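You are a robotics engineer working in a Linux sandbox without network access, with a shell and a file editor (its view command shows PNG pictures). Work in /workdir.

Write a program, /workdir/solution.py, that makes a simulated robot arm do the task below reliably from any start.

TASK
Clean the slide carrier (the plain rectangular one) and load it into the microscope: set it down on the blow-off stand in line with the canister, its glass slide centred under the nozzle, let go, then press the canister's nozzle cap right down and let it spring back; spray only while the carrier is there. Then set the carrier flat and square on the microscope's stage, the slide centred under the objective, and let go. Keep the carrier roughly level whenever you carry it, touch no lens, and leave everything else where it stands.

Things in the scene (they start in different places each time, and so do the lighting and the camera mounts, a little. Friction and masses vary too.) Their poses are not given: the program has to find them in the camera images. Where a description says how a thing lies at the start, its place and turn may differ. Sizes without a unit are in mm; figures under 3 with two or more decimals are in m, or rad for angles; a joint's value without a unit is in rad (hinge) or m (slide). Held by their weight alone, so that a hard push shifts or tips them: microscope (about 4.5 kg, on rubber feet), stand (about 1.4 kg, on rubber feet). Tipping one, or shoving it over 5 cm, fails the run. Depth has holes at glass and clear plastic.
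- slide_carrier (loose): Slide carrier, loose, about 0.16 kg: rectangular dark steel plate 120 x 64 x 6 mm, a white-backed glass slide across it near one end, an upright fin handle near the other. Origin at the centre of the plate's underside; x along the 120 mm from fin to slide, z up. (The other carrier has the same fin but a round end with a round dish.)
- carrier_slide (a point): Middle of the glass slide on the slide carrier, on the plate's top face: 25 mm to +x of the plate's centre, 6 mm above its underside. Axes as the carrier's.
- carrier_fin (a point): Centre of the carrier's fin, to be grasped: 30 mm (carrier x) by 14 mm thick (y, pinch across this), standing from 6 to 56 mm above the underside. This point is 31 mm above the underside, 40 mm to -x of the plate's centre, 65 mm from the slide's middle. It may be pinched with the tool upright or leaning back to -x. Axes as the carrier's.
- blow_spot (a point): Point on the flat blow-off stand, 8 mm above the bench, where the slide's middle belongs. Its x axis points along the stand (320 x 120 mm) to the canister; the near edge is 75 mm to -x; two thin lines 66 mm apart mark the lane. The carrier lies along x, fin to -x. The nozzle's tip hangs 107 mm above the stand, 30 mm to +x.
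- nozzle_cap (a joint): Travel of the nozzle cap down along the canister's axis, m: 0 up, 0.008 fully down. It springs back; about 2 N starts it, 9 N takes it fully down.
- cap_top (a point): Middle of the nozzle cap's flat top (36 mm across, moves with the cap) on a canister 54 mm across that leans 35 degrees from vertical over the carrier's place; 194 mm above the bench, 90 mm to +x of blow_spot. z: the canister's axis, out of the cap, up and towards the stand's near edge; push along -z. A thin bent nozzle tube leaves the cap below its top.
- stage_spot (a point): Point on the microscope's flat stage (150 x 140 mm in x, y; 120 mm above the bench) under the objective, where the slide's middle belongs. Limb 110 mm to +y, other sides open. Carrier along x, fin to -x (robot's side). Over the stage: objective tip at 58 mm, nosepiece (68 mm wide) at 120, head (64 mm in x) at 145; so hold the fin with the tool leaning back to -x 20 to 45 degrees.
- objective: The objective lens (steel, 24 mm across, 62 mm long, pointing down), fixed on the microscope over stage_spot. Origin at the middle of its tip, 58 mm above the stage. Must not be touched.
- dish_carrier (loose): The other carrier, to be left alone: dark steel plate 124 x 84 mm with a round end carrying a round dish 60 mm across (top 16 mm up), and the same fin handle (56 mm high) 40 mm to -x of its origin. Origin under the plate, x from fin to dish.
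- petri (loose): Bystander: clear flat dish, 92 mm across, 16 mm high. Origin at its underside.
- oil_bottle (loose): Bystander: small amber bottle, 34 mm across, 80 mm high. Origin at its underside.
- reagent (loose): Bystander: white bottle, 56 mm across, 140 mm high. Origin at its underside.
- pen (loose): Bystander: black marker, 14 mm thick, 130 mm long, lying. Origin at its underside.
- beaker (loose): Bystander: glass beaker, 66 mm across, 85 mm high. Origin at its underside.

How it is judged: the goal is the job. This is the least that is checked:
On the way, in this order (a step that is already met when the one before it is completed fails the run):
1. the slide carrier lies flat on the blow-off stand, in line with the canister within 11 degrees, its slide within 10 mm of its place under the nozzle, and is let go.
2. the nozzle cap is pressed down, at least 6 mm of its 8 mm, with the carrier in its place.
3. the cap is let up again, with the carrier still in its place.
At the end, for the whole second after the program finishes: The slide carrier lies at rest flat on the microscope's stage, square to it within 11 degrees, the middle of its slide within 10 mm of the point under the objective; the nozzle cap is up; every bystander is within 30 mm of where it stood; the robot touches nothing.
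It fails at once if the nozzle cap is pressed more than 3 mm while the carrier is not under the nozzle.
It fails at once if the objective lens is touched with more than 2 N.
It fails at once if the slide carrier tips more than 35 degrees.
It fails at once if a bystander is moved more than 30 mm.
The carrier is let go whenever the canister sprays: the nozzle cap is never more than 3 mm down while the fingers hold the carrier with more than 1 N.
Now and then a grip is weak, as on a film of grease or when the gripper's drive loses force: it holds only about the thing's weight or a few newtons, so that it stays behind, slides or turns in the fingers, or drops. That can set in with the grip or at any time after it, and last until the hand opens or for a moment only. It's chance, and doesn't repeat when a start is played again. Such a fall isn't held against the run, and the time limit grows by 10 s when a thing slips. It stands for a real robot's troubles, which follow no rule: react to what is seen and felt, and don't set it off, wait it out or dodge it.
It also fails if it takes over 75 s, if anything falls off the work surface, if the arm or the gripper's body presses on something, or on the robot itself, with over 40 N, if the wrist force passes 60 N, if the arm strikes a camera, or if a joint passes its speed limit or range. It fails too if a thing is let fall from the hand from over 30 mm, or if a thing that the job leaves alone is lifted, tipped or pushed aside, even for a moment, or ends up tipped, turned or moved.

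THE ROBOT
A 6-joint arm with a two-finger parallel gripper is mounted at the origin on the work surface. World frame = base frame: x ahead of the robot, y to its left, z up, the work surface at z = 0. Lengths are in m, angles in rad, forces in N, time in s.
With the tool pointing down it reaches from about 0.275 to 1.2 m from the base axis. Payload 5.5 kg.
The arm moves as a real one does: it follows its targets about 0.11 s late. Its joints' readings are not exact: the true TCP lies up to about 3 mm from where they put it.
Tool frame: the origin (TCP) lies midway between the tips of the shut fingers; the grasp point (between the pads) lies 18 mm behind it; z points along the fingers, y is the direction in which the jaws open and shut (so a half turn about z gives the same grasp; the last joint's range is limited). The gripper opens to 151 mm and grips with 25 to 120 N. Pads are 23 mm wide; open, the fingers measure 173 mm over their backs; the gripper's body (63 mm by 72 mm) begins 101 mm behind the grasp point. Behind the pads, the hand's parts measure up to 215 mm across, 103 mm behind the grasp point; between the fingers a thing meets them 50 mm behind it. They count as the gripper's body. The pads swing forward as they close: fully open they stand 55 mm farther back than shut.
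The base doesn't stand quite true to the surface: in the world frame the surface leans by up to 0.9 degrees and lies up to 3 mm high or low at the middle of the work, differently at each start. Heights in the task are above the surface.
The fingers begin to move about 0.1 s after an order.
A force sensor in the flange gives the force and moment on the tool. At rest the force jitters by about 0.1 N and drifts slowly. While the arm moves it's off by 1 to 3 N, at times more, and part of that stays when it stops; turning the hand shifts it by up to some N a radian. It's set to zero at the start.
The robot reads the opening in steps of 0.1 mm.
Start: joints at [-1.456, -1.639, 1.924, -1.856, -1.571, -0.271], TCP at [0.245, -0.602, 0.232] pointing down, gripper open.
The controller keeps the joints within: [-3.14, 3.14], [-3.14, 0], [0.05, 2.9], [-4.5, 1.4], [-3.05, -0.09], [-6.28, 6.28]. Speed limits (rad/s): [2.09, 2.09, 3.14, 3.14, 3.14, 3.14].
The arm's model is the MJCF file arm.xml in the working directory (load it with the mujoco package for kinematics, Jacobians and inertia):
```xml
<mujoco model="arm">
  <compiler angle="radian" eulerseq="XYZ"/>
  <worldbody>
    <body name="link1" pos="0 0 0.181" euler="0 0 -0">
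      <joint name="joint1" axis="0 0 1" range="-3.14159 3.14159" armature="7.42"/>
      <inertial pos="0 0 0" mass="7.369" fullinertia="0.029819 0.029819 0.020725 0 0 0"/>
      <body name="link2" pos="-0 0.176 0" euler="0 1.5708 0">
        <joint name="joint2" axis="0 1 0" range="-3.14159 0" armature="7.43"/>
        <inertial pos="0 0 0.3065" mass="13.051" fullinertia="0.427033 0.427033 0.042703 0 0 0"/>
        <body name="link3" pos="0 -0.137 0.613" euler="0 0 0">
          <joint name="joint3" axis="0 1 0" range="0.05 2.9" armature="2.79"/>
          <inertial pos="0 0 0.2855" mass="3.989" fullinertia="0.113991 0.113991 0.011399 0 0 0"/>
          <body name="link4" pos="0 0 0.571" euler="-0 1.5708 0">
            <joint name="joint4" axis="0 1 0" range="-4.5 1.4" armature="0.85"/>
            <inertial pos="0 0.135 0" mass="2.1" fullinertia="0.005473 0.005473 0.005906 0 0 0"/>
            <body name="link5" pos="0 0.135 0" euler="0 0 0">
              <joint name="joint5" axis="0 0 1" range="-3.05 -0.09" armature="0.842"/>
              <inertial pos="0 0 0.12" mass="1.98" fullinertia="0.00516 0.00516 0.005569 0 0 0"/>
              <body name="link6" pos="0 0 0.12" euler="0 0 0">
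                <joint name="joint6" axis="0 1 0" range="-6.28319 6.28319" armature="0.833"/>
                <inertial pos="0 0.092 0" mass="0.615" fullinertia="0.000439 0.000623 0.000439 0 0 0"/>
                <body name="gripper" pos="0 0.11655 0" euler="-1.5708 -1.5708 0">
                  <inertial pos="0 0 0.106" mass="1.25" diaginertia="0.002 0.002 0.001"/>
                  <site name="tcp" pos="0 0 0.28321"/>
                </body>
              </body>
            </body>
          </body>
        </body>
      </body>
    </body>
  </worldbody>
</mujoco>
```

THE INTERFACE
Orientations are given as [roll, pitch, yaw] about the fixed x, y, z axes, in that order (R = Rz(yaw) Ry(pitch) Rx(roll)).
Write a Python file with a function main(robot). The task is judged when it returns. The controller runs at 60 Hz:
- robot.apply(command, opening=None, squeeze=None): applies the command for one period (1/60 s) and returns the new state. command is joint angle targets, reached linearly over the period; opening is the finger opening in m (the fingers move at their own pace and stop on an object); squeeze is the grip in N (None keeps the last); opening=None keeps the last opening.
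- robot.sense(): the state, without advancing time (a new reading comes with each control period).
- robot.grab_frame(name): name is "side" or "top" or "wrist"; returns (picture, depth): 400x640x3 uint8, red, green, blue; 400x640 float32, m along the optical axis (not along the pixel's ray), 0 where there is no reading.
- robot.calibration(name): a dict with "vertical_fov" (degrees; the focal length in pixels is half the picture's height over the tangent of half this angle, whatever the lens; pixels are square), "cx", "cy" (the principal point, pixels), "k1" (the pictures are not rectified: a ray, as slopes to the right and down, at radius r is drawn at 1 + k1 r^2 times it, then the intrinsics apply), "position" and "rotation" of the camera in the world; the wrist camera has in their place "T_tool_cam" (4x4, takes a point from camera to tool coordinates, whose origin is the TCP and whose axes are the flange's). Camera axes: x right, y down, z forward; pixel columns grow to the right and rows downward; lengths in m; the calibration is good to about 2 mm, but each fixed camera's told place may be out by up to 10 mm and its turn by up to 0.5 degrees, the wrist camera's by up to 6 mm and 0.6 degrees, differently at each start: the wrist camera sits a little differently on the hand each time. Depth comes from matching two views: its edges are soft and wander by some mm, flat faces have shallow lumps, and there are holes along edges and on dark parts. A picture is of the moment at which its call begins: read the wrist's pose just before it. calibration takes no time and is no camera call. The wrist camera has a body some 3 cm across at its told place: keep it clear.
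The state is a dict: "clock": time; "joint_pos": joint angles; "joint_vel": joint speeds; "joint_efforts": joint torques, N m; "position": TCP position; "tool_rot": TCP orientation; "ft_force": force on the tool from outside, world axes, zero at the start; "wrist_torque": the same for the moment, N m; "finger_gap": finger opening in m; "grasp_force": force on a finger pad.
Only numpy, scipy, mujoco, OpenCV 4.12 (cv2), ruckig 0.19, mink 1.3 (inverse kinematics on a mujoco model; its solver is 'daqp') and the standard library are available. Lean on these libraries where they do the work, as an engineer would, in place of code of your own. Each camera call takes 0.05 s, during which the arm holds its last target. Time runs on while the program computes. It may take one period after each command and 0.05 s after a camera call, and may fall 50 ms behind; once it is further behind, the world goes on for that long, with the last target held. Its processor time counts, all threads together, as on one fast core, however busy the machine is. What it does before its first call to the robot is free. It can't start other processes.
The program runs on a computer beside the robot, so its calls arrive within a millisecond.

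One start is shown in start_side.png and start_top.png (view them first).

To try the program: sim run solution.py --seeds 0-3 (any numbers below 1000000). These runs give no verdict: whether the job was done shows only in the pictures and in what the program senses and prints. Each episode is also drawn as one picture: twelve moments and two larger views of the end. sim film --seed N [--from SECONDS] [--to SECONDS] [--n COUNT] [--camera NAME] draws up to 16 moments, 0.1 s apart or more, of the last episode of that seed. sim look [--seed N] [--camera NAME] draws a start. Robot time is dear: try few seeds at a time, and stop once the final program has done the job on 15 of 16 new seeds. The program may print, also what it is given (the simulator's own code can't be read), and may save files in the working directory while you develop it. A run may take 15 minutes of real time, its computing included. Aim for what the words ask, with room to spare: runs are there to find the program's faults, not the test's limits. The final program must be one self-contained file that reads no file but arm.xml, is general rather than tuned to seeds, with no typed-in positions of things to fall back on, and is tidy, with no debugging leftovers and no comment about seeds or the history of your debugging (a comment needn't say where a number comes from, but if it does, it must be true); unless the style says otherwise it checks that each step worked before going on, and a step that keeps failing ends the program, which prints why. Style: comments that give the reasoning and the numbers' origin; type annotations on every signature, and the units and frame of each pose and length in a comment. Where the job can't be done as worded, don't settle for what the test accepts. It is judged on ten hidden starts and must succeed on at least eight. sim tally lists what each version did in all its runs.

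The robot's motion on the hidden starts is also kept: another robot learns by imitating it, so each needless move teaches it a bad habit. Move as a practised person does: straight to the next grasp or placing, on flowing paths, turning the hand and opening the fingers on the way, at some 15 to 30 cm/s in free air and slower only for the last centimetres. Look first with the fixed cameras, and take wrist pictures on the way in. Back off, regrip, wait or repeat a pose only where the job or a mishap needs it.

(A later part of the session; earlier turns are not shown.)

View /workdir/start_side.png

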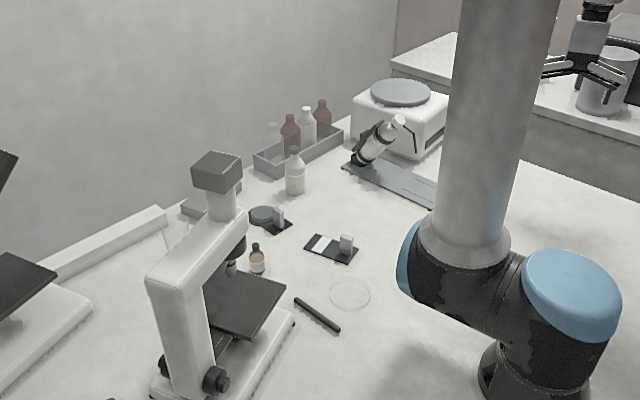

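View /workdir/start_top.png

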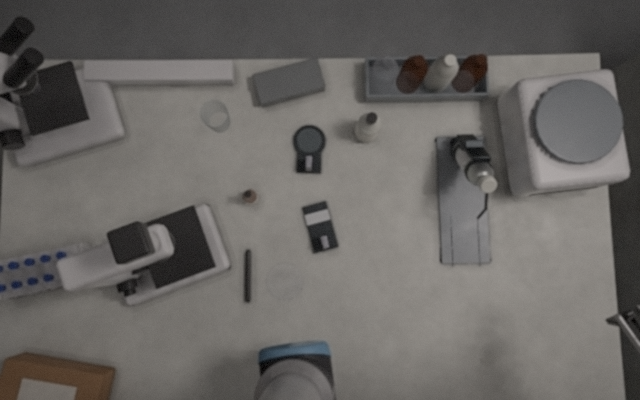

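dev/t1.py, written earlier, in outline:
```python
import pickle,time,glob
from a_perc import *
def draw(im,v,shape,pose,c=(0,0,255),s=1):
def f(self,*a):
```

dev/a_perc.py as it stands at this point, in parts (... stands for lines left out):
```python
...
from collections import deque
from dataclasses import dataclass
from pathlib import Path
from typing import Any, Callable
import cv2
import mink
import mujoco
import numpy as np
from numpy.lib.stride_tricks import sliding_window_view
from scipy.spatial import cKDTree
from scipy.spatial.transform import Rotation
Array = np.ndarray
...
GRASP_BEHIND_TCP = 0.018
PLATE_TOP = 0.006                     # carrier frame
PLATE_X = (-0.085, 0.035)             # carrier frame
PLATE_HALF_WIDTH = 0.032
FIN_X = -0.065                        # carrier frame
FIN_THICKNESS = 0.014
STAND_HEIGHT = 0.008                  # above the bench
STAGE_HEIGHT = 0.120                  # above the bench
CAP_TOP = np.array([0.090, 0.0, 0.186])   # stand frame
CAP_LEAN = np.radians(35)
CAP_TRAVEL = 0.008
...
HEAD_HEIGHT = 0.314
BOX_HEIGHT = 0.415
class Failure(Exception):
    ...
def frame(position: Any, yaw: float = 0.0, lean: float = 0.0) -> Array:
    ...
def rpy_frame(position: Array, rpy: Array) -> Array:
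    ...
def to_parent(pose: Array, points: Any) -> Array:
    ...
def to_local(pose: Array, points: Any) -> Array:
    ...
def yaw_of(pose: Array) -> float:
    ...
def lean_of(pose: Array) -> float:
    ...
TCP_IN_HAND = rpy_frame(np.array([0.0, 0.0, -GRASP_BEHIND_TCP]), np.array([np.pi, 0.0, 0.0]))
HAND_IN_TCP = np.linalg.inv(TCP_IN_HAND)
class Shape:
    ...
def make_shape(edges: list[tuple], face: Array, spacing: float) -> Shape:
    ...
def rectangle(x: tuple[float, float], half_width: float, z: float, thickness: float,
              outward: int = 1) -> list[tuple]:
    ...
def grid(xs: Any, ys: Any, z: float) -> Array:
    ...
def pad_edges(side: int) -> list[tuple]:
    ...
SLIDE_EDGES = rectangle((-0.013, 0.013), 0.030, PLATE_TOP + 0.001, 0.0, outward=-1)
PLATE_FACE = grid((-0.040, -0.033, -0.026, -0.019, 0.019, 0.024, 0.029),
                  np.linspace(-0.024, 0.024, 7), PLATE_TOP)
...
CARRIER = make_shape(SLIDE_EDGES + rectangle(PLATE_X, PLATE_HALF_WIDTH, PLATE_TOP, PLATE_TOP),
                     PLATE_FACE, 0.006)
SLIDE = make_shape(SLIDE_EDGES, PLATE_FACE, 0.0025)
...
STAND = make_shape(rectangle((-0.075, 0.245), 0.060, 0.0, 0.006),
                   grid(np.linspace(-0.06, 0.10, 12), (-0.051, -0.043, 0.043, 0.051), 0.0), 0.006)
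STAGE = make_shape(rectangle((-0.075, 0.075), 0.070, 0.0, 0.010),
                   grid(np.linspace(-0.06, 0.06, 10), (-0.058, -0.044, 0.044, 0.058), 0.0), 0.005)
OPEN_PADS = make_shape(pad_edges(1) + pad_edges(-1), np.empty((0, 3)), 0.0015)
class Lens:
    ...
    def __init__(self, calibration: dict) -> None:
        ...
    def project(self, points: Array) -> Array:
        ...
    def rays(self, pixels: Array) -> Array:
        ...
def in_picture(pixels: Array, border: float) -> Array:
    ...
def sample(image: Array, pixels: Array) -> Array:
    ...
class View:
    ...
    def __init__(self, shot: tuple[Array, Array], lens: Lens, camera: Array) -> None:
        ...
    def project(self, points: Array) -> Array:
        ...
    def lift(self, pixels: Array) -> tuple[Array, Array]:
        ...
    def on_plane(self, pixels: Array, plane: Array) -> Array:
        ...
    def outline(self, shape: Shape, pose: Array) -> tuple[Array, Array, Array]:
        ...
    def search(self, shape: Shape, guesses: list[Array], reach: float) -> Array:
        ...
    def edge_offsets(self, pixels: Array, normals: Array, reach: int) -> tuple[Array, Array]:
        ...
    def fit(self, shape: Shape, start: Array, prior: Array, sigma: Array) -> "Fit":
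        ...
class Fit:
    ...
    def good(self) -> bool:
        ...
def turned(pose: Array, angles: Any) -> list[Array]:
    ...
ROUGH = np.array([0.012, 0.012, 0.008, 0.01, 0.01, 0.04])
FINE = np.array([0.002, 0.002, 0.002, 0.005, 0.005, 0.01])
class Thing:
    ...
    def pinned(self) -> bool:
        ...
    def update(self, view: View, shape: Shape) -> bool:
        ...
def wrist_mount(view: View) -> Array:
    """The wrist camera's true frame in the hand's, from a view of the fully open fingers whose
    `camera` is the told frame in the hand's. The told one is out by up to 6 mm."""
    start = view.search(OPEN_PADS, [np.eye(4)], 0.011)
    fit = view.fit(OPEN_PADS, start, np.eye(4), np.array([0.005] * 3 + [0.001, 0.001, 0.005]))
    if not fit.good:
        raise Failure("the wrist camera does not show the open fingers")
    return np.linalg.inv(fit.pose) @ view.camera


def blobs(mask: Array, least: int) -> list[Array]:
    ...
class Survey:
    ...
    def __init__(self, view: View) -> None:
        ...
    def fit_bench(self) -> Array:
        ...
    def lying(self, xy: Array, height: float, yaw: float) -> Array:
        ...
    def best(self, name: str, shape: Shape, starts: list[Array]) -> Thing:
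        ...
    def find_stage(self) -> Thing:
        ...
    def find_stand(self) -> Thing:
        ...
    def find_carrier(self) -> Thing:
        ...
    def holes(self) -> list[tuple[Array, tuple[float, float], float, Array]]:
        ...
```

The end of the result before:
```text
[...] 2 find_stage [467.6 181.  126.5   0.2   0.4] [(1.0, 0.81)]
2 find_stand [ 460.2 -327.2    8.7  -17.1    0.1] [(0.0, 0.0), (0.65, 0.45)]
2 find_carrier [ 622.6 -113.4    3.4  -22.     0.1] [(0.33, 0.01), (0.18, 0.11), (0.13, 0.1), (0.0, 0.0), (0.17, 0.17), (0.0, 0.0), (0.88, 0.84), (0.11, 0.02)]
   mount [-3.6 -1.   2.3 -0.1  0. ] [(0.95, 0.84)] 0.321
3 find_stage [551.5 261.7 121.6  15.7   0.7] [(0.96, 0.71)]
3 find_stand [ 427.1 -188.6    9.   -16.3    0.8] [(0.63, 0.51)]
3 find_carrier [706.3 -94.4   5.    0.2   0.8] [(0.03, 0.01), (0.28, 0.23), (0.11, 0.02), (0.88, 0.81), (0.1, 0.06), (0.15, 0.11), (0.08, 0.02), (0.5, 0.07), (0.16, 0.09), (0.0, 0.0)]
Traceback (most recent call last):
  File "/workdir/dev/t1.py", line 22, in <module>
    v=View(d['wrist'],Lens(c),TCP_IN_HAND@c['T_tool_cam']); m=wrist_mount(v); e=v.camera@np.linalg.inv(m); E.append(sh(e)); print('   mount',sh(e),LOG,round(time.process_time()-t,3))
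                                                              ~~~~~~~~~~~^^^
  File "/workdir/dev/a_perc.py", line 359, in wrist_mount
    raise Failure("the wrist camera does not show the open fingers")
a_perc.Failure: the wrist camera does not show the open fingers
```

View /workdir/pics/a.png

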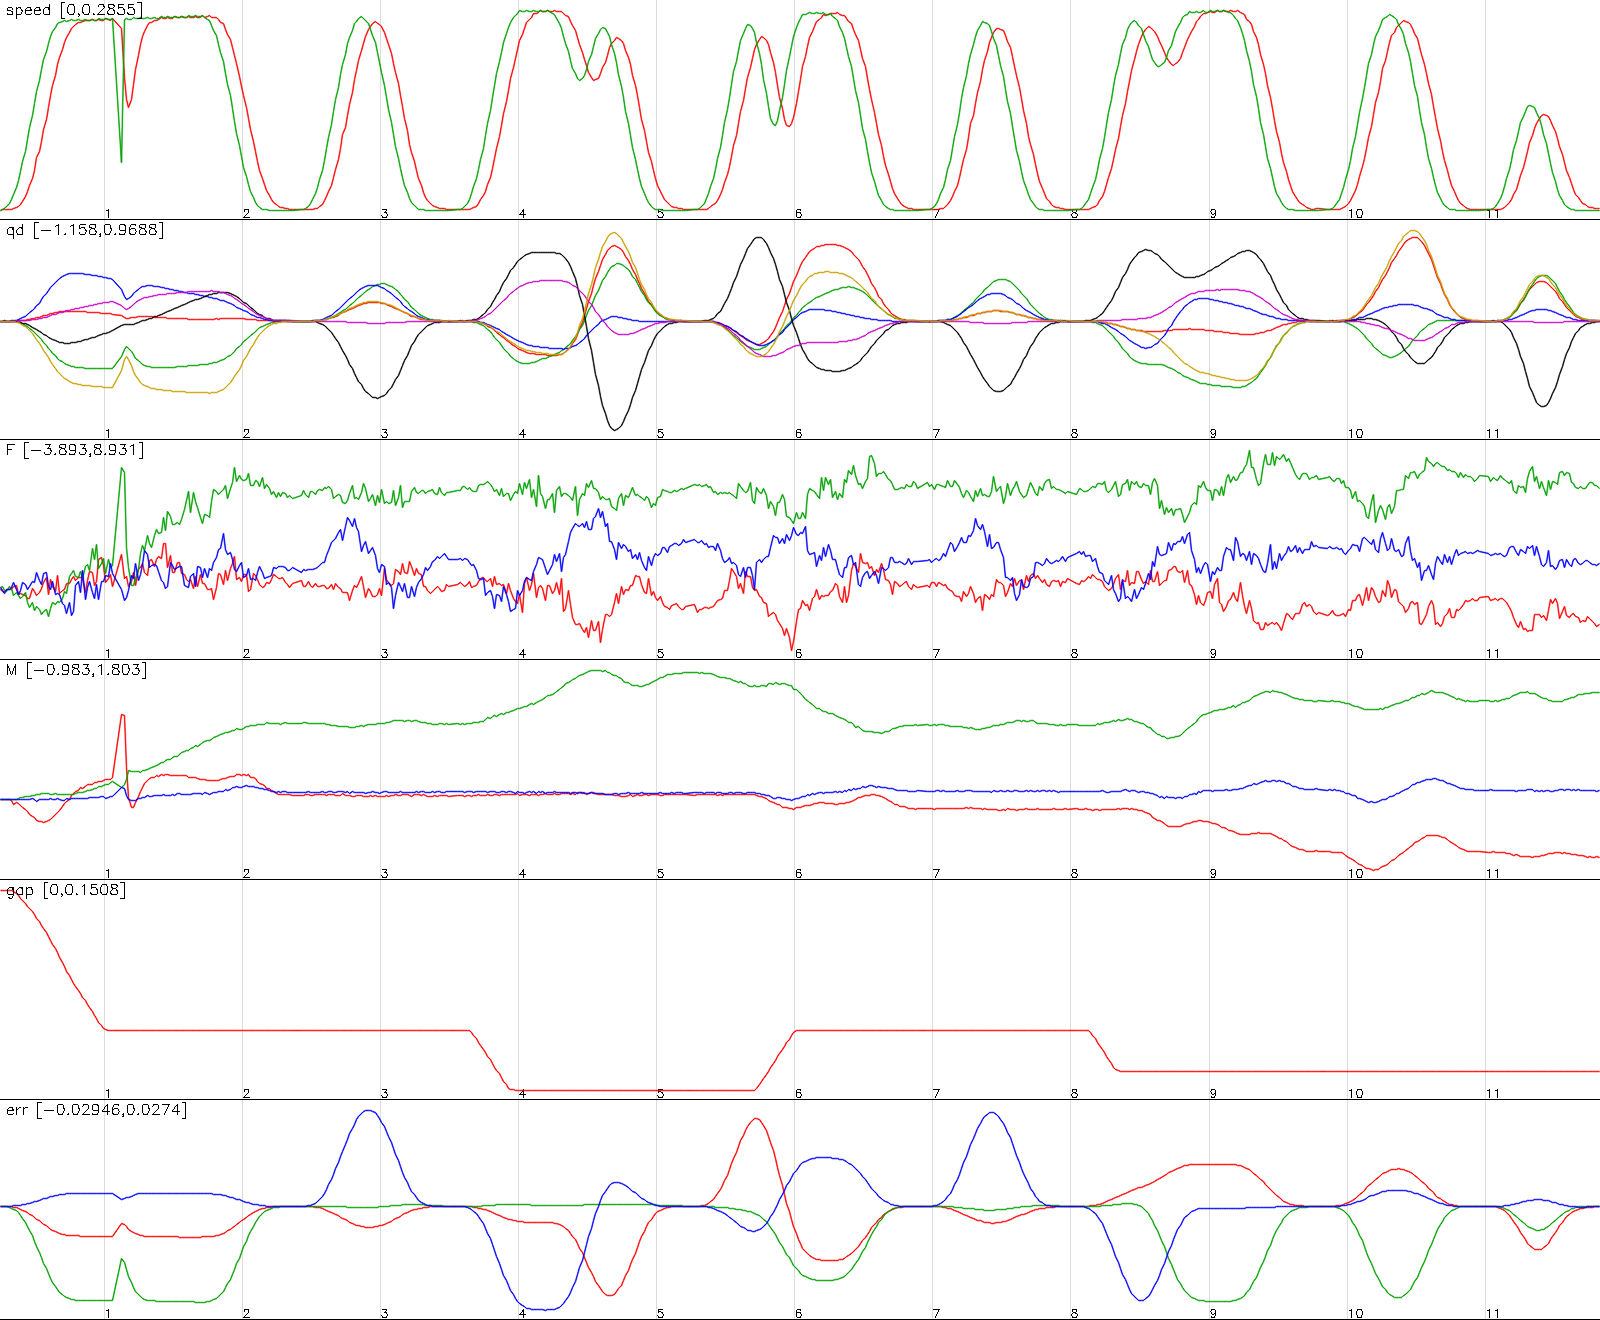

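```bash
cd /workdir; sed -i 's|start = view.search(OPEN_PADS, \[np.eye(4)\], 0.011)|start = view.search(OPEN_PADS, [frame((0, 0, z)) for z in np.arange(-5, 6) * 0.002], 0.011)|' dev/a_perc.py; python dev/t1.py | cut -c1-150
```

View /workdir/pics/a.png

```text
0 find_stage [492.3 242.1 115.8  27.2  -0.5] [(0.99, 0.68)]
0 find_stand [ 434.8 -230.2    1.7  -10.1   -0.9] [(0.89, 0.68)]
0 find_carrier [ 603.6 -109.6   -8.4    5.6   -0.8] [(0.11, 0.09), (0.13, 0.11), (0.17, 0.11), (0.12, 0.11), (0.0, 0.0), (0.0, 0.0), (0.09, 0.09), (0.
   mount [-1.6  4.4  3.7  0.1  0. ] [(0.95, 0.81)] 0.656
1 find_stage [552.2 232.  127.3  -2.5  -0.1] [(1.0, 0.74)]
1 find_stand [ 440.4 -374.4   10.4   -3.9   -0.1] [(0.75, 0.5)]
1 find_carrier [682.7  -2.8   5.5  -8.1  -0.2] [(0.02, 0.01), (0.0, 0.0), (0.08, 0.03), (0.0, 0.0), (0.14, 0.14), (0.88, 0.84), (0.0, 0.0), (0.0, 0.0)
   mount [-2.5 -1.   4.7  0.2  0. ] [(0.91, 0.81)] 0.515
2 find_stage [467.6 181.  126.5   0.2   0.4] [(1.0, 0.81)]
2 find_stand [ 460.2 -327.2    8.7  -17.1    0.1] [(0.0, 0.0), (0.65, 0.45)]
2 find_carrier [ 622.6 -113.4    3.4  -22.     0.1] [(0.33, 0.01), (0.18, 0.11), (0.13, 0.1), (0.0, 0.0), (0.17, 0.17), (0.0, 0.0), (0.88, 0.84), (0.1
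   mount [-3.6 -1.   2.3 -0.1  0. ] [(0.95, 0.84)] 0.444
3 find_stage [551.5 261.7 121.6  15.7   0.7] [(0.96, 0.71)]
3 find_stand [ 427.1 -188.6    9.   -16.3    0.8] [(0.63, 0.51)]
3 find_carrier [706.3 -94.4   5.    0.2   0.8] [(0.03, 0.01), (0.28, 0.23), (0.11, 0.02), (0.88, 0.81), (0.1, 0.06), (0.15, 0.11), (0.08, 0.02), (0.5,
   mount [ 1.1  0.3  5.1  0.1 -0. ] [(0.96, 0.84)] 0.418
4 find_stage [595.3 332.4 120.3   6.1   0. ] [(0.82, 0.59)]
4 find_stand [ 470.8 -163.6    3.4  -18.7   -0.3] [(0.9, 0.77)]
4 find_carrier [593.2 129.   -1.4 -17.8  -0.3] [(0.0, 0.0), (0.0, 0.0), (0.03, 0.03), (0.0, 0.0), (0.88, 0.82), (0.45, 0.22), (0.11, 0.11)]
   mount [ 4.2 -1.3 -0.6 -0.1 -0. ] [(0.96, 0.77)] 0.28
5 find_stage [588.  308.8 118.2  -0.8  -0.7] [(0.81, 0.59)]
5 find_stand [ 423.5 -326.9    9.3  -16.3   -0.6] [(0.72, 0.5)]
5 find_carrier [528.6 116.4  -1.    8.4  -0.7] [(0.0, 0.0), (0.0, 0.0), (0.0, 0.0), (0.0, 0.0), (0.0, 0.0), (0.0, 0.0), (0.88, 0.82), (0.14, 0.11), (0
   mount [ 1.3  0.4 -2.   0.1 -0. ] [(0.94, 0.77)] 0.321
6 find_stage [534.3 237.9 123.8   5.1   0.8] [(0.95, 0.67)]
6 find_stand [ 475.3 -156.     6.5   -1.     0.8] [(0.84, 0.67)]
6 find_carrier [549.8  73.4   0.8  -6.1   0.7] [(0.0, 0.0), (0.0, 0.0), (0.26, 0.13), (0.12, 0.11), (0.13, 0.11), (0.0, 0.0), (0.18, 0.18), (0.0, 0.0)
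   mount [ 0.3  1.7  4.1  0.2 -0. ] [(0.96, 0.81)] 0.379
7 find_stage [516.4 283.2 123.5   9.3  -0.5] [(0.98, 0.77)]
7 find_stand [ 480.5 -251.5   13.4  -11.3   -0.5] [(0.9, 0.66)]
7 find_carrier [682.  -82.4   3.3  14.8  -0.6] [(0.07, 0.07), (0.0, 0.0), (0.88, 0.8), (0.0, 0.0), (0.0, 0.0), (0.33, 0.07)]
   mount [ 0.8 -1.3  6.9  0.1 -0. ] [(0.95, 0.83)] 0.367
8 find_stage [494.5 223.8 116.1  21.4  -0.6] [(0.94, 0.66)]
8 find_stand [ 477.  -211.     7.7    1.1   -0.5] [(0.63, 0.51)]
8 find_carrier [728.3 -48.4  -3.2 -38.6  -0.1] [(0.11, 0.1), (0.0, 0.0), (0.11, 0.11), (0.0, 0.0), (0.9, 0.86), (0.21, 0.1), (0.13, 0.11), (0.0, 0.0),
   mount [ 0.7 -2.3  3.6  0.  -0. ] [(0.96, 0.84)] 0.444
9 find_stage [586.7 316.  124.5  21.8  -0.3] [(0.71, 0.52)]
9 find_stand [ 485.4 -250.    14.8  -11.4   -0.3] [(0.96, 0.71)]
9 find_carrier [ 691.3 -104.8    5.9  -19.4   -0.3] [(0.4, 0.04), (0.4, 0.18), (0.31, 0.12), (0.22, 0.22), (0.12, 0.02), (0.09, 0.09), (0.0, 0.0), (0.
   mount [-0.9  1.9  4.1 -0.2  0. ] [(0.96, 0.86)] 0.463
10 find_stage [431.5 280.4 112.4  -1.3   0.1] [(0.96, 0.78)]
10 find_stand [ 397.  -268.9    4.4  -16.7    0.2] [(0.85, 0.61)]
10 find_carrier [561.2  31.2  -4.9  14.   -0. ] [(0.0, 0.0), (0.06, 0.01), (0.18, 0.11), (0.12, 0.1), (0.13, 0.08), (0.25, 0.13), (0.06, 0.01), (0.0, 
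   mount [-4.4 -2.1  1.1 -0.1  0. ] [(0.91, 0.81)] 0.463
11 find_stage [495.4 283.3 126.5   1.9  -0.6] [(1.0, 0.77)]
11 find_stand [ 500.4 -225.     9.5   -0.8   -0.7] [(0.71, 0.56)]
11 find_carrier [546.8  10.    2.4 -21.3  -0.9] [(0.0, 0.0), (0.0, 0.0), (0.14, 0.04), (0.0, 0.0), (0.05, 0.02), (0.0, 0.0), (0.0, 0.0), (0.0, 0.0), (
   mount [-3.1  4.3  0.1  0.1  0. ] [(0.95, 0.81)] 0.523
[-0.64166667  0.33333333  2.75833333  0.03333333  0.        ] [2.38692911 2.20504472 2.50913608 0.12472191 0.        ]
```

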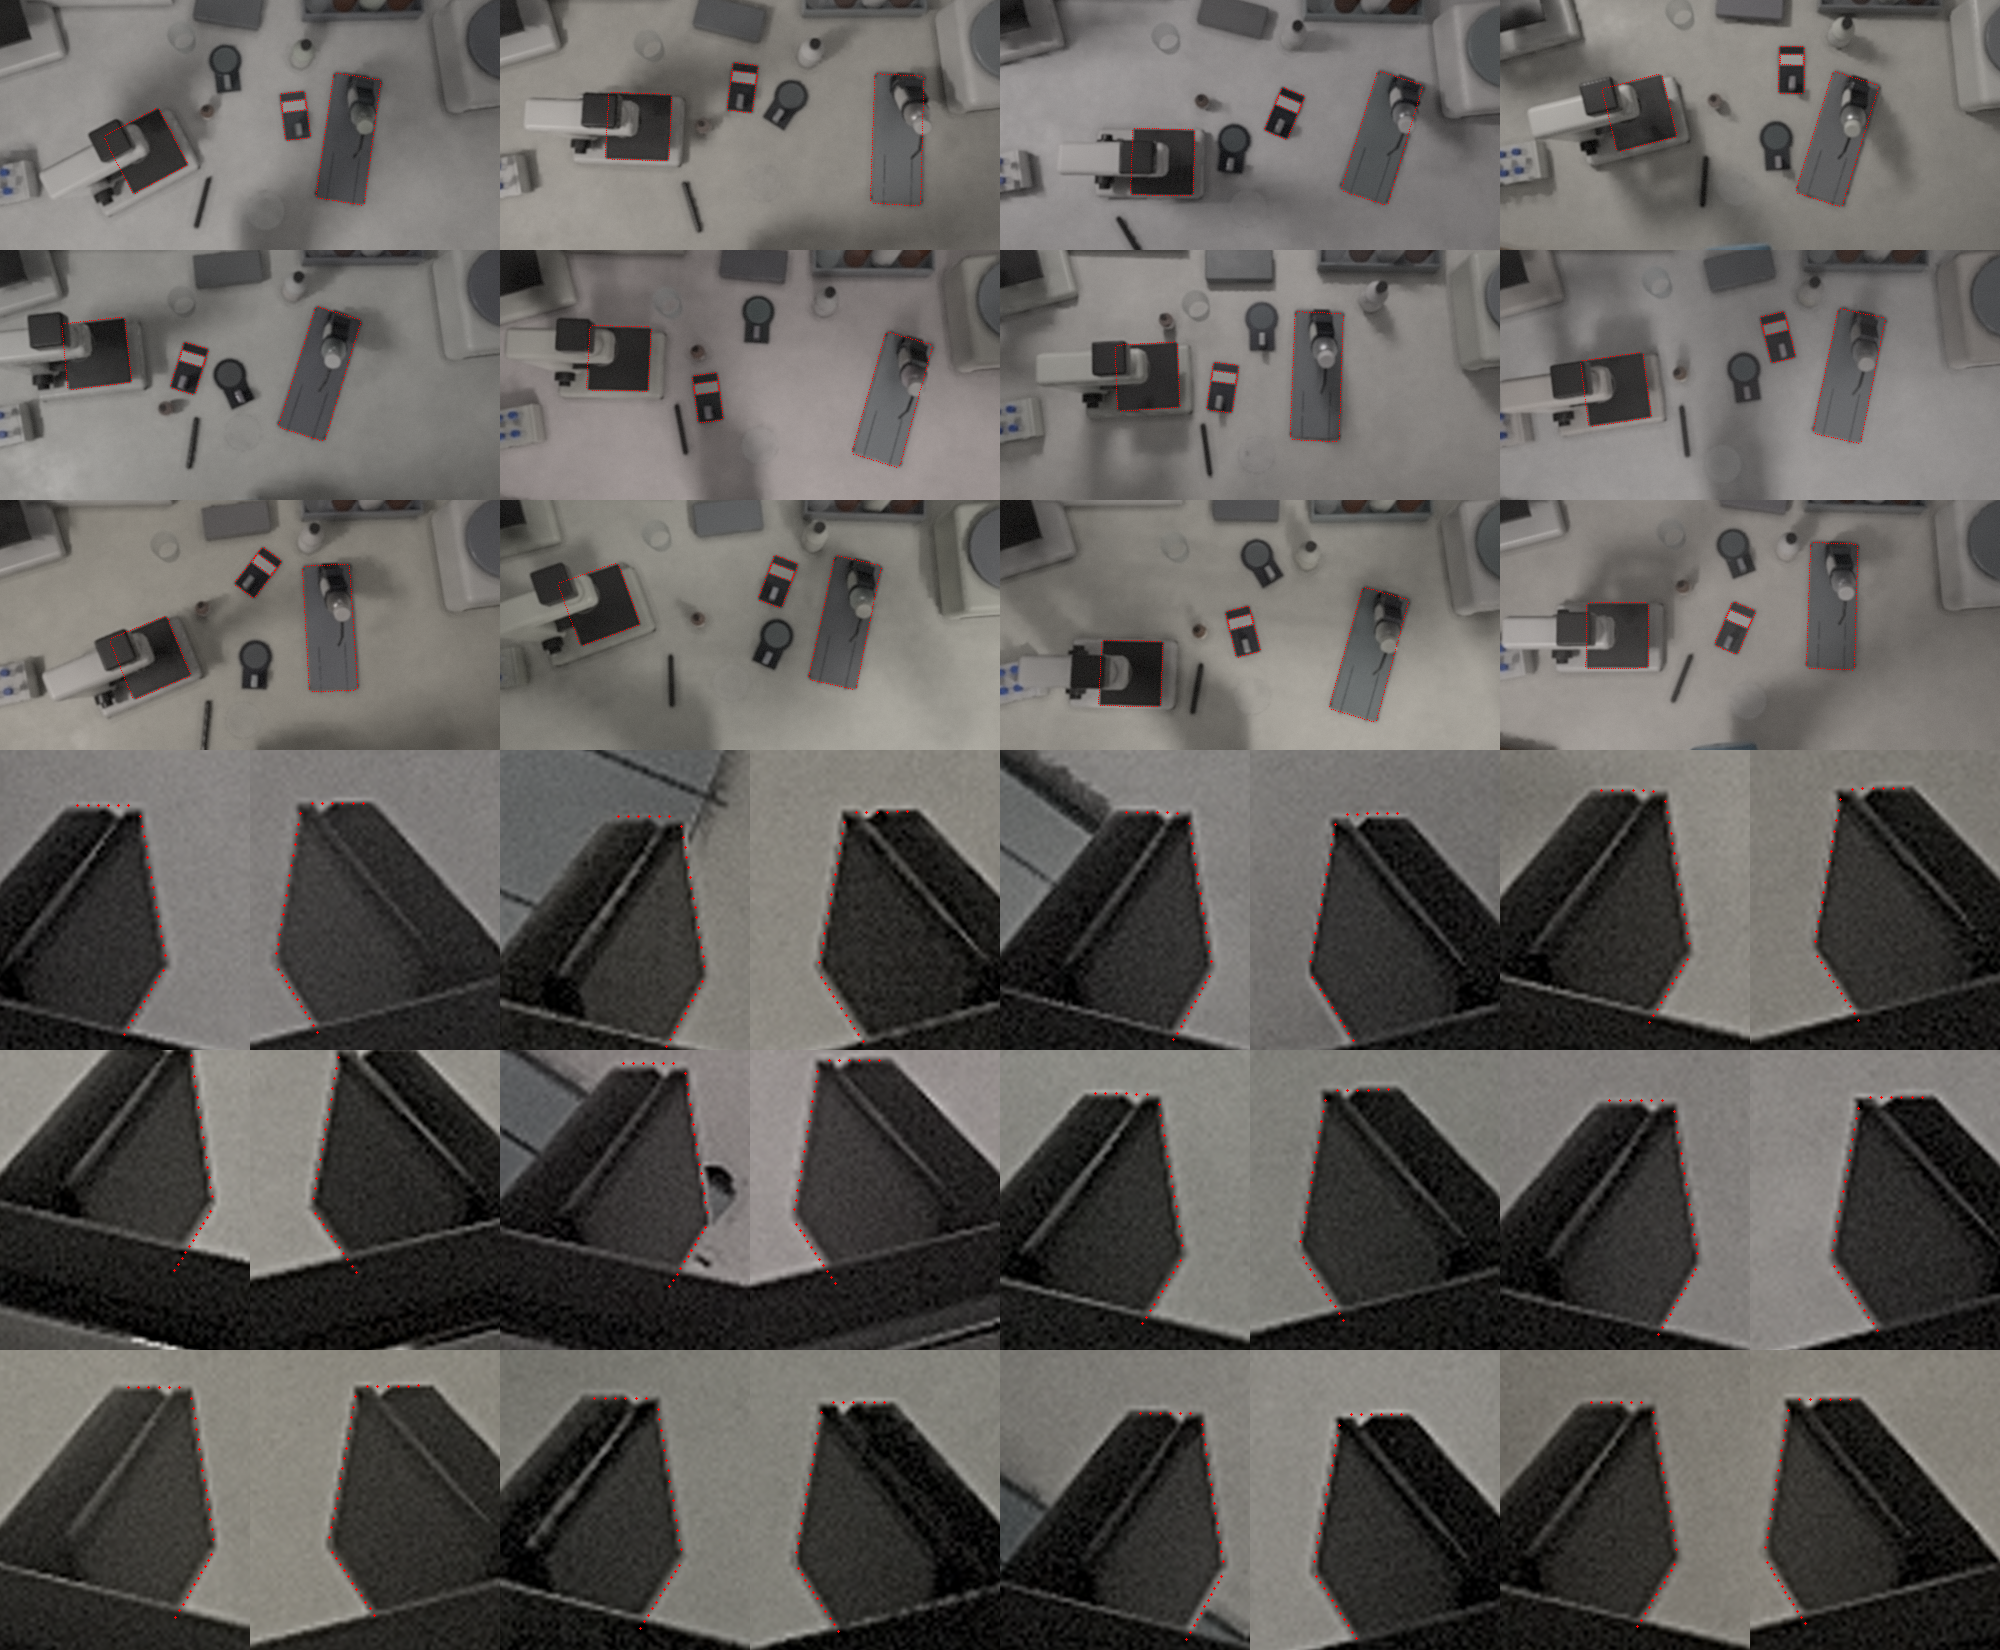

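```bash
cd /workdir; sed -i 's|\[0.005\] \* 3 + \[0.001, 0.001, 0.005\]|[0.005] * 3 + [0.001, 0.001, 0.02]|' dev/a_perc.py; cat > dev/t2.py <<'E'
from t1 import *
def resid(v,shape,pose):
    pts,px,n=v.outline(shape,pose); o,f=v.edge_offsets(px,n,3); dist=to_local(v.camera,to_parent(pose,pts))[:,2]; vis=in_picture(px,8)&(sample(v.nearest,px)>dist-.022)&f
    key=np.c_[shape.bright,(shape.points*shape.bright).sum(1).round(4)]; out=[]
    for k in np.unique(key,axis=0):
        m=(key==k).all(1)&vis
        if m.sum()>2: out.append(f"{k[:2].astype(int)}{k[3]*1e3:.0f}:{np.median(o[m]*dist[m])/v.lens.focal*1e3:.1f}")
    r,ok=v.lift(v.project(to_parent(pose,shape.face))); h=to_local(pose,r[ok])[:,2]-shape.face[ok,2]
    return ' '.join(out)+f' dz {np.median(h)*1e3:.1f}'
if __name__=='__main__':
 for fn in sorted(glob.glob('data/ex*')):
    d=pickle.load(open(fn,'rb')); c=d['cal']; S=Survey(View(d['top'],Lens(c),rpy_frame(c['position'],c['rotation'])))
    L=Lens(d['wcal']); m=wrist_mount(View(d['fr'][0][2],L,TCP_IN_HAND@d['wcal']['T_tool_cam']))
    V={t:View(f,L,rpy_frame(s['position'],s['tool_rot'])@HAND_IN_TCP@m) for t,s,f in d['fr']}
    print('stand side',np.unique(0))
    for find,shape,tags in [(S.find_stand,STAND,['stand_hi','stand_lo','car_hi','cap']),(S.find_carrier,CARRIER,['car_hi','car_lo','cap','mic_a']),(S.find_carrier,SLIDE,['car_hi','car_lo']),(S.find_stage,STAGE,['mic_a','mic_b','mic_c'])]:
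        t0=find(); print('top',sh(t0.pose), resid(S.view,shape,t0.pose))
        for t in tags:
            th=Thing(t0.pose,t0.sigma); tt=time.process_time(); ok=th.update(V[t],shape); tt=time.process_time()-tt
            print('  ',t,ok,sh(th.pose),LOG[-1],th.pinned,f'{tt*1e3:.0f}ms',resid(V[t],shape,th.pose))
            px=np.dstack(np.meshgrid(np.arange(640),np.arange(400))); P,ok=V[t].lift(px); P=to_local(th.pose,P[ok])
            if t=='cap' and shape is STAND:
                q=to_local(frame(CAP_TOP,0,CAP_LEAN),P); q=q[(np.abs(q[:,2])<.006)&(np.hypot(q[:,0],q[:,1])<.03)]; print('    cap',np.median(q,0)*1e3,np.percentile(q,[2,98],axis=0).ravel()*1e3)
            if shape is STAGE:
                for z0,z1 in [(.062,.08),(.08,.1),(.122,.14)]:
                    q=P[(P[:,2]>z0)&(P[:,2]<z1)&(np.abs(P[:,0])<.045)&(np.abs(P[:,1])<(.016 if z0<.1 else .04))]
                    if len(q)>30:
                        from scipy.optimize import least_squares
                        R=.012 if z0<.1 else .034
                        print('    obj',z0,len(q),least_squares(lambda c:np.hypot(*(q[:,:2]-c).T)-R,[0,0],loss='cauchy',f_scale=.001).x*1e3)
    # head widths from top
    P=to_local(t0.pose,S.points[S.valid]); 
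    for z0,z1 in [(.18,.2),(.28,.31)]:
        q=P[(P[:,2]>z0)&(P[:,2]<z1)&(np.abs(P[:,0])<.1)&(np.abs(P[:,1])<.2)]; print(np.percentile(q,[1,99],axis=0).T.ravel()*1e3)
E
python dev/t2.py
```

```text
stand side [0]
top [ 434.8 -230.2    1.7  -10.1   -0.9] [-1  0]75:-0.0 [ 0 -1]60:1.1 [0 1]60:0.9 [1 0]245:4.0 dz -0.7
   stand_hi True [ 436.6 -245.3    8.6  -11.5   -1. ] (0.81, 0.48) True 20ms [-1  0]75:-0.1 [ 0 -1]60:0.8 [0 1]60:0.2 dz -0.1
   stand_lo True [ 438.  -245.8    8.4  -11.5   -1. ] (0.94, 0.45) True 82ms [-1  0]75:-0.0 [ 0 -1]60:-0.1 [0 1]60:-0.1 dz 0.3
   car_hi True [ 440.8 -244.3    9.3  -11.4   -1. ] (0.97, 0.45) True 63ms [ 0 -1]60:-0.1 [0 1]60:-0.0 [1 0]245:-0.1 dz 0.5
   cap True [ 441.  -243.7    9.4  -11.2   -0.7] (0.8, 0.31) True 78ms [ 0 -1]60:0.6 [0 1]60:0.2 [1 0]245:0.6 dz 312.7
    cap [ 4.17404282  0.79841421 -2.38937513] [ -9.87367633 -13.74311465  -5.33572674  18.1098898   15.33185848  -0.4418672 ]
top [ 603.6 -109.6   -8.6    5.6   -0.8] [-1  0]-13:-0.6 [-1  0]85:-0.1 [ 0 -1]-30:1.2 [ 0 -1]32:0.1 [0 1]-30:2.3 [0 1]32:-0.0 [1 0]-13:-1.0 [1 0]35:0.0 dz -0.6
   car_hi True [ 608.8 -126.    -1.8    5.3   -0.8] (0.91, 0.91) True 18ms [-1  0]-13:0.0 [-1  0]85:-0.0 [ 0 -1]-30:0.2 [ 0 -1]32:1.4 [0 1]-30:0.2 [0 1]32:-0.0 [1 0]-13:-0.2 [1 0]35:0.4 dz 0.1
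   car_lo True [ 609.6 -126.2   -1.8    5.2   -0.9] (0.99, 0.93) True 78ms [-1  0]-13:0.0 [-1  0]85:-0.1 [ 0 -1]-30:0.1 [ 0 -1]32:0.0 [0 1]-30:0.1 [0 1]32:0.0 [1 0]-13:-0.1 [1 0]35:0.2 dz 0.1
   cap True [ 609.9 -124.7   -1.2    5.1   -0.8] (0.98, 0.93) True 65ms [-1  0]-13:-0.0 [-1  0]85:-0.5 [ 0 -1]-30:0.2 [ 0 -1]32:0.1 [0 1]-30:0.3 [0 1]32:-0.1 [1 0]-13:-0.2 [1 0]35:-0.1 dz 0.2
   mic_a True [ 605.3 -126.3   -4.1    5.5   -0.9] (1.0, 0.91) True 65ms [-1  0]-13:-0.0 [-1  0]85:-0.3 [ 0 -1]-30:-0.4 [ 0 -1]32:-0.1 [0 1]-30:0.7 [0 1]32:-0.2 [1 0]-13:-0.1 [1 0]35:-0.2 dz 0.1
top [ 603.6 -109.6   -8.6    5.6   -0.8] [-1  0]-13:-0.7 [ 0 -1]-30:1.3 [0 1]-30:2.3 [1 0]-13:-1.1 dz -0.6
   car_hi True [ 608.7 -126.1   -1.8    5.2   -0.8] (1.0, 1.0) True 10ms [-1  0]-13:-0.0 [ 0 -1]-30:0.2 [0 1]-30:0.2 [1 0]-13:-0.0 dz 0.1
   car_lo True [ 609.5 -126.2   -1.9    5.2   -1. ] (1.0, 1.0) True 50ms [-1  0]-13:-0.1 [ 0 -1]-30:0.1 [0 1]-30:0.1 [1 0]-13:-0.0 dz 0.1
top [492.3 242.1 116.   27.2  -0.5] [-1  0]75:-0.1 [ 0 -1]70:-0.1 [0 1]70:-1.5 [1 0]75:-2.2 dz 2.0
   mic_a True [499.1 226.1 119.2  26.3  -0.7] (0.68, 0.47) True 62ms [-1  0]75:0.0 [ 0 -1]70:-0.0 [0 1]70:-1.8 dz 0.1
    obj 0.062 344 [ 0.70508344 -0.54121983]
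    obj 0.08 396 [ 0.15811853 -0.98890214]
   mic_b True [498.3 225.1 119.   26.4  -0.7] (0.77, 0.51) True 19ms [-1  0]75:-0.0 [ 0 -1]70:-0.1 [0 1]70:-1.1 dz -0.1
    obj 0.062 376 [ 0.83711476 -0.43455831]
    obj 0.08 135 [ 0.49407058 -0.57904337]
   mic_c True [498.9 225.9 119.6  26.3  -0.8] (0.59, 0.42) True 64ms [-1  0]75:-0.0 [ 0 -1]70:-0.1 [0 1]70:-1.4 [1 0]75:-1.6 dz 0.2
    obj 0.062 285 [ 0.37773964 -0.10251289]
    obj 0.08 234 [-0.366278   -0.32986594]
    obj 0.122 2924 [ 0.0834404  -0.58291918]
[-31.40647946  25.54568112 -31.41339286 161.93661616 180.85773283 199.31319209]
[-31.2514141   23.15879096 -28.51294818  25.70811347 280.95278681 298.98254057]
stand side [0]
top [ 440.4 -374.3   10.5   -3.9   -0.1] [-1  0]75:0.2 [ 0 -1]60:7.3 [0 1]60:0.0 [1 0]245:6.7 dz 0.6
   stand_hi False [ 440.4 -374.3   10.5   -3.9   -0.1] (0.5, 0.32) False 21ms [-1  0]75:1.6 [0 1]60:-2.8 dz -6.7
   stand_lo False [ 440.4 -374.3   10.5   -3.9   -0.1] (0.21, 0.1) False 50ms  dz -6.0
   car_hi True [ 435.7 -378.5    1.3   -4.4   -0.2] (0.93, 0.37) True 66ms [0 1]60:-0.0 [1 0]245:0.0 dz -0.1
   cap False [ 440.4 -374.3   10.5   -3.9   -0.1] (0.25, 0.1) False 80ms [ 0 -1]60:4.4 [0 1]60:-0.3 [1 0]245:-2.5 dz 300.9
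    cap [ 5.51915419 -2.88327154 -4.69197193] [ -2.76668967 -19.8477518   -5.94682705  13.01664284  10.25076846   4.07971403]
top [682.8  -2.8   5.2  -8.1  -0.2] [-1  0]-13:-1.0 [-1  0]85:-0.6 [ 0 -1]-30:0.4 [ 0 -1]32:0.0 [0 1]-30:1.7 [0 1]32:-0.1 [1 0]-13:-1.3 [1 0]35:-0.3 dz -0.1
   car_hi True [677.   -4.2  -0.1  -8.5  -0.1] (0.99, 0.94) True 20ms [-1  0]-13:-0.2 [-1  0]85:0.3 [ 0 -1]-30:0.0 [ 0 -1]32:0.0 [0 1]-30:0.1 [0 1]32:-0.0 [1 0]-13:-0.1 [1 0]35:-0.0 dz -0.0
   car_lo True [677.1  -4.9   0.3  -8.4  -0. ] (1.0, 0.88) True 35ms [-1  0]-13:-0.2 [-1  0]85:0.2 [ 0 -1]-30:-0.1 [ 0 -1]32:0.1 [0 1]-30:-0.1 [0 1]32:0.1 [1 0]-13:-0.1 [1 0]35:0.0 dz -0.1
   cap True [679.8  -0.1   2.3  -8.4  -0.4] (0.94, 0.84) True 44ms [-1  0]-13:-0.3 [-1  0]85:-0.1 [ 0 -1]-30:-0.0 [ 0 -1]32:-0.0 [0 1]-30:-0.7 [0 1]32:0.3 [1 0]-13:-0.3 [1 0]35:-0.1 dz -0.1
   mic_a True [676.5  -6.3  -1.5  -8.2  -0.2] (0.94, 0.57) True 47ms [-1  0]85:-0.1 [ 0 -1]32:0.1 [0 1]-30:0.1 [0 1]32:0.0 [1 0]-13:-0.2 dz 0.8
top [682.8  -2.8   5.2  -8.1  -0.2] [-1  0]-13:-0.9 [ 0 -1]-30:0.4 [0 1]-30:1.9 [1 0]-13:-1.2 dz -0.1
   car_hi True [677.1  -4.2  -0.1  -8.4  -0.1] (1.0, 1.0) True 10ms [-1  0]-13:-0.2 [ 0 -1]-30:0.1 [0 1]-30:0.0 [1 0]-13:-0.2 dz 0.0
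   car_lo True [677.2  -4.9   0.3  -8.4  -0.1] (1.0, 1.0) True 48ms [-1  0]-13:-0.2 [ 0 -1]-30:-0.1 [0 1]-30:-0.1 [1 0]-13:-0.2 dz -0.0
top [552.2 231.9 127.7  -2.5  -0.1] [-1  0]75:-0.6 [ 0 -1]70:-0.3 [0 1]70:-1.9 [1 0]75:-2.0 dz 1.2
   mic_a True [546.4 228.6 124.3  -3.1   0.1] (0.81, 0.57) True 47ms [-1  0]75:0.0 [ 0 -1]70:-0.1 [0 1]70:-0.9 dz 0.0
    obj 0.062 340 [ 0.96757264 -0.48795098]
    obj 0.08 504 [ 0.04968557 -1.13008993]
    obj 0.122 1203 [ 0.66556378 -1.56190008]
   mic_b True [545.5 228.1 123.4  -3.1  -0.3] (0.87, 0.61) True 50ms [-1  0]75:0.0 [ 0 -1]70:-0.1 [0 1]70:-0.2 dz 0.1
    obj 0.062 295 [ 0.36388081 -1.05245939]
    obj 0.08 261 [-0.10891144 -1.0038289 ]
    obj 0.122 675 [-0.53058431 -0.44212139]
   mic_c True [545.6 228.6 123.6  -3.   -0.1] (0.87, 0.58) True 48ms [-1  0]75:0.0 [ 0 -1]70:-0.1 [0 1]70:-0.3 dz 0.1
    obj 0.062 129 [0.11051261 0.86535158]
    obj 0.08 52 [-2.82575042  1.44727415]
    obj 0.122 2127 [-0.36701724 -0.43866482]
[-29.404031    25.8588077  -33.51421951 162.72826455 181.01935625 199.45168333]
[-26.90124785  25.59821208 -30.8495951   25.44144674 281.12509786 299.37770407]
```

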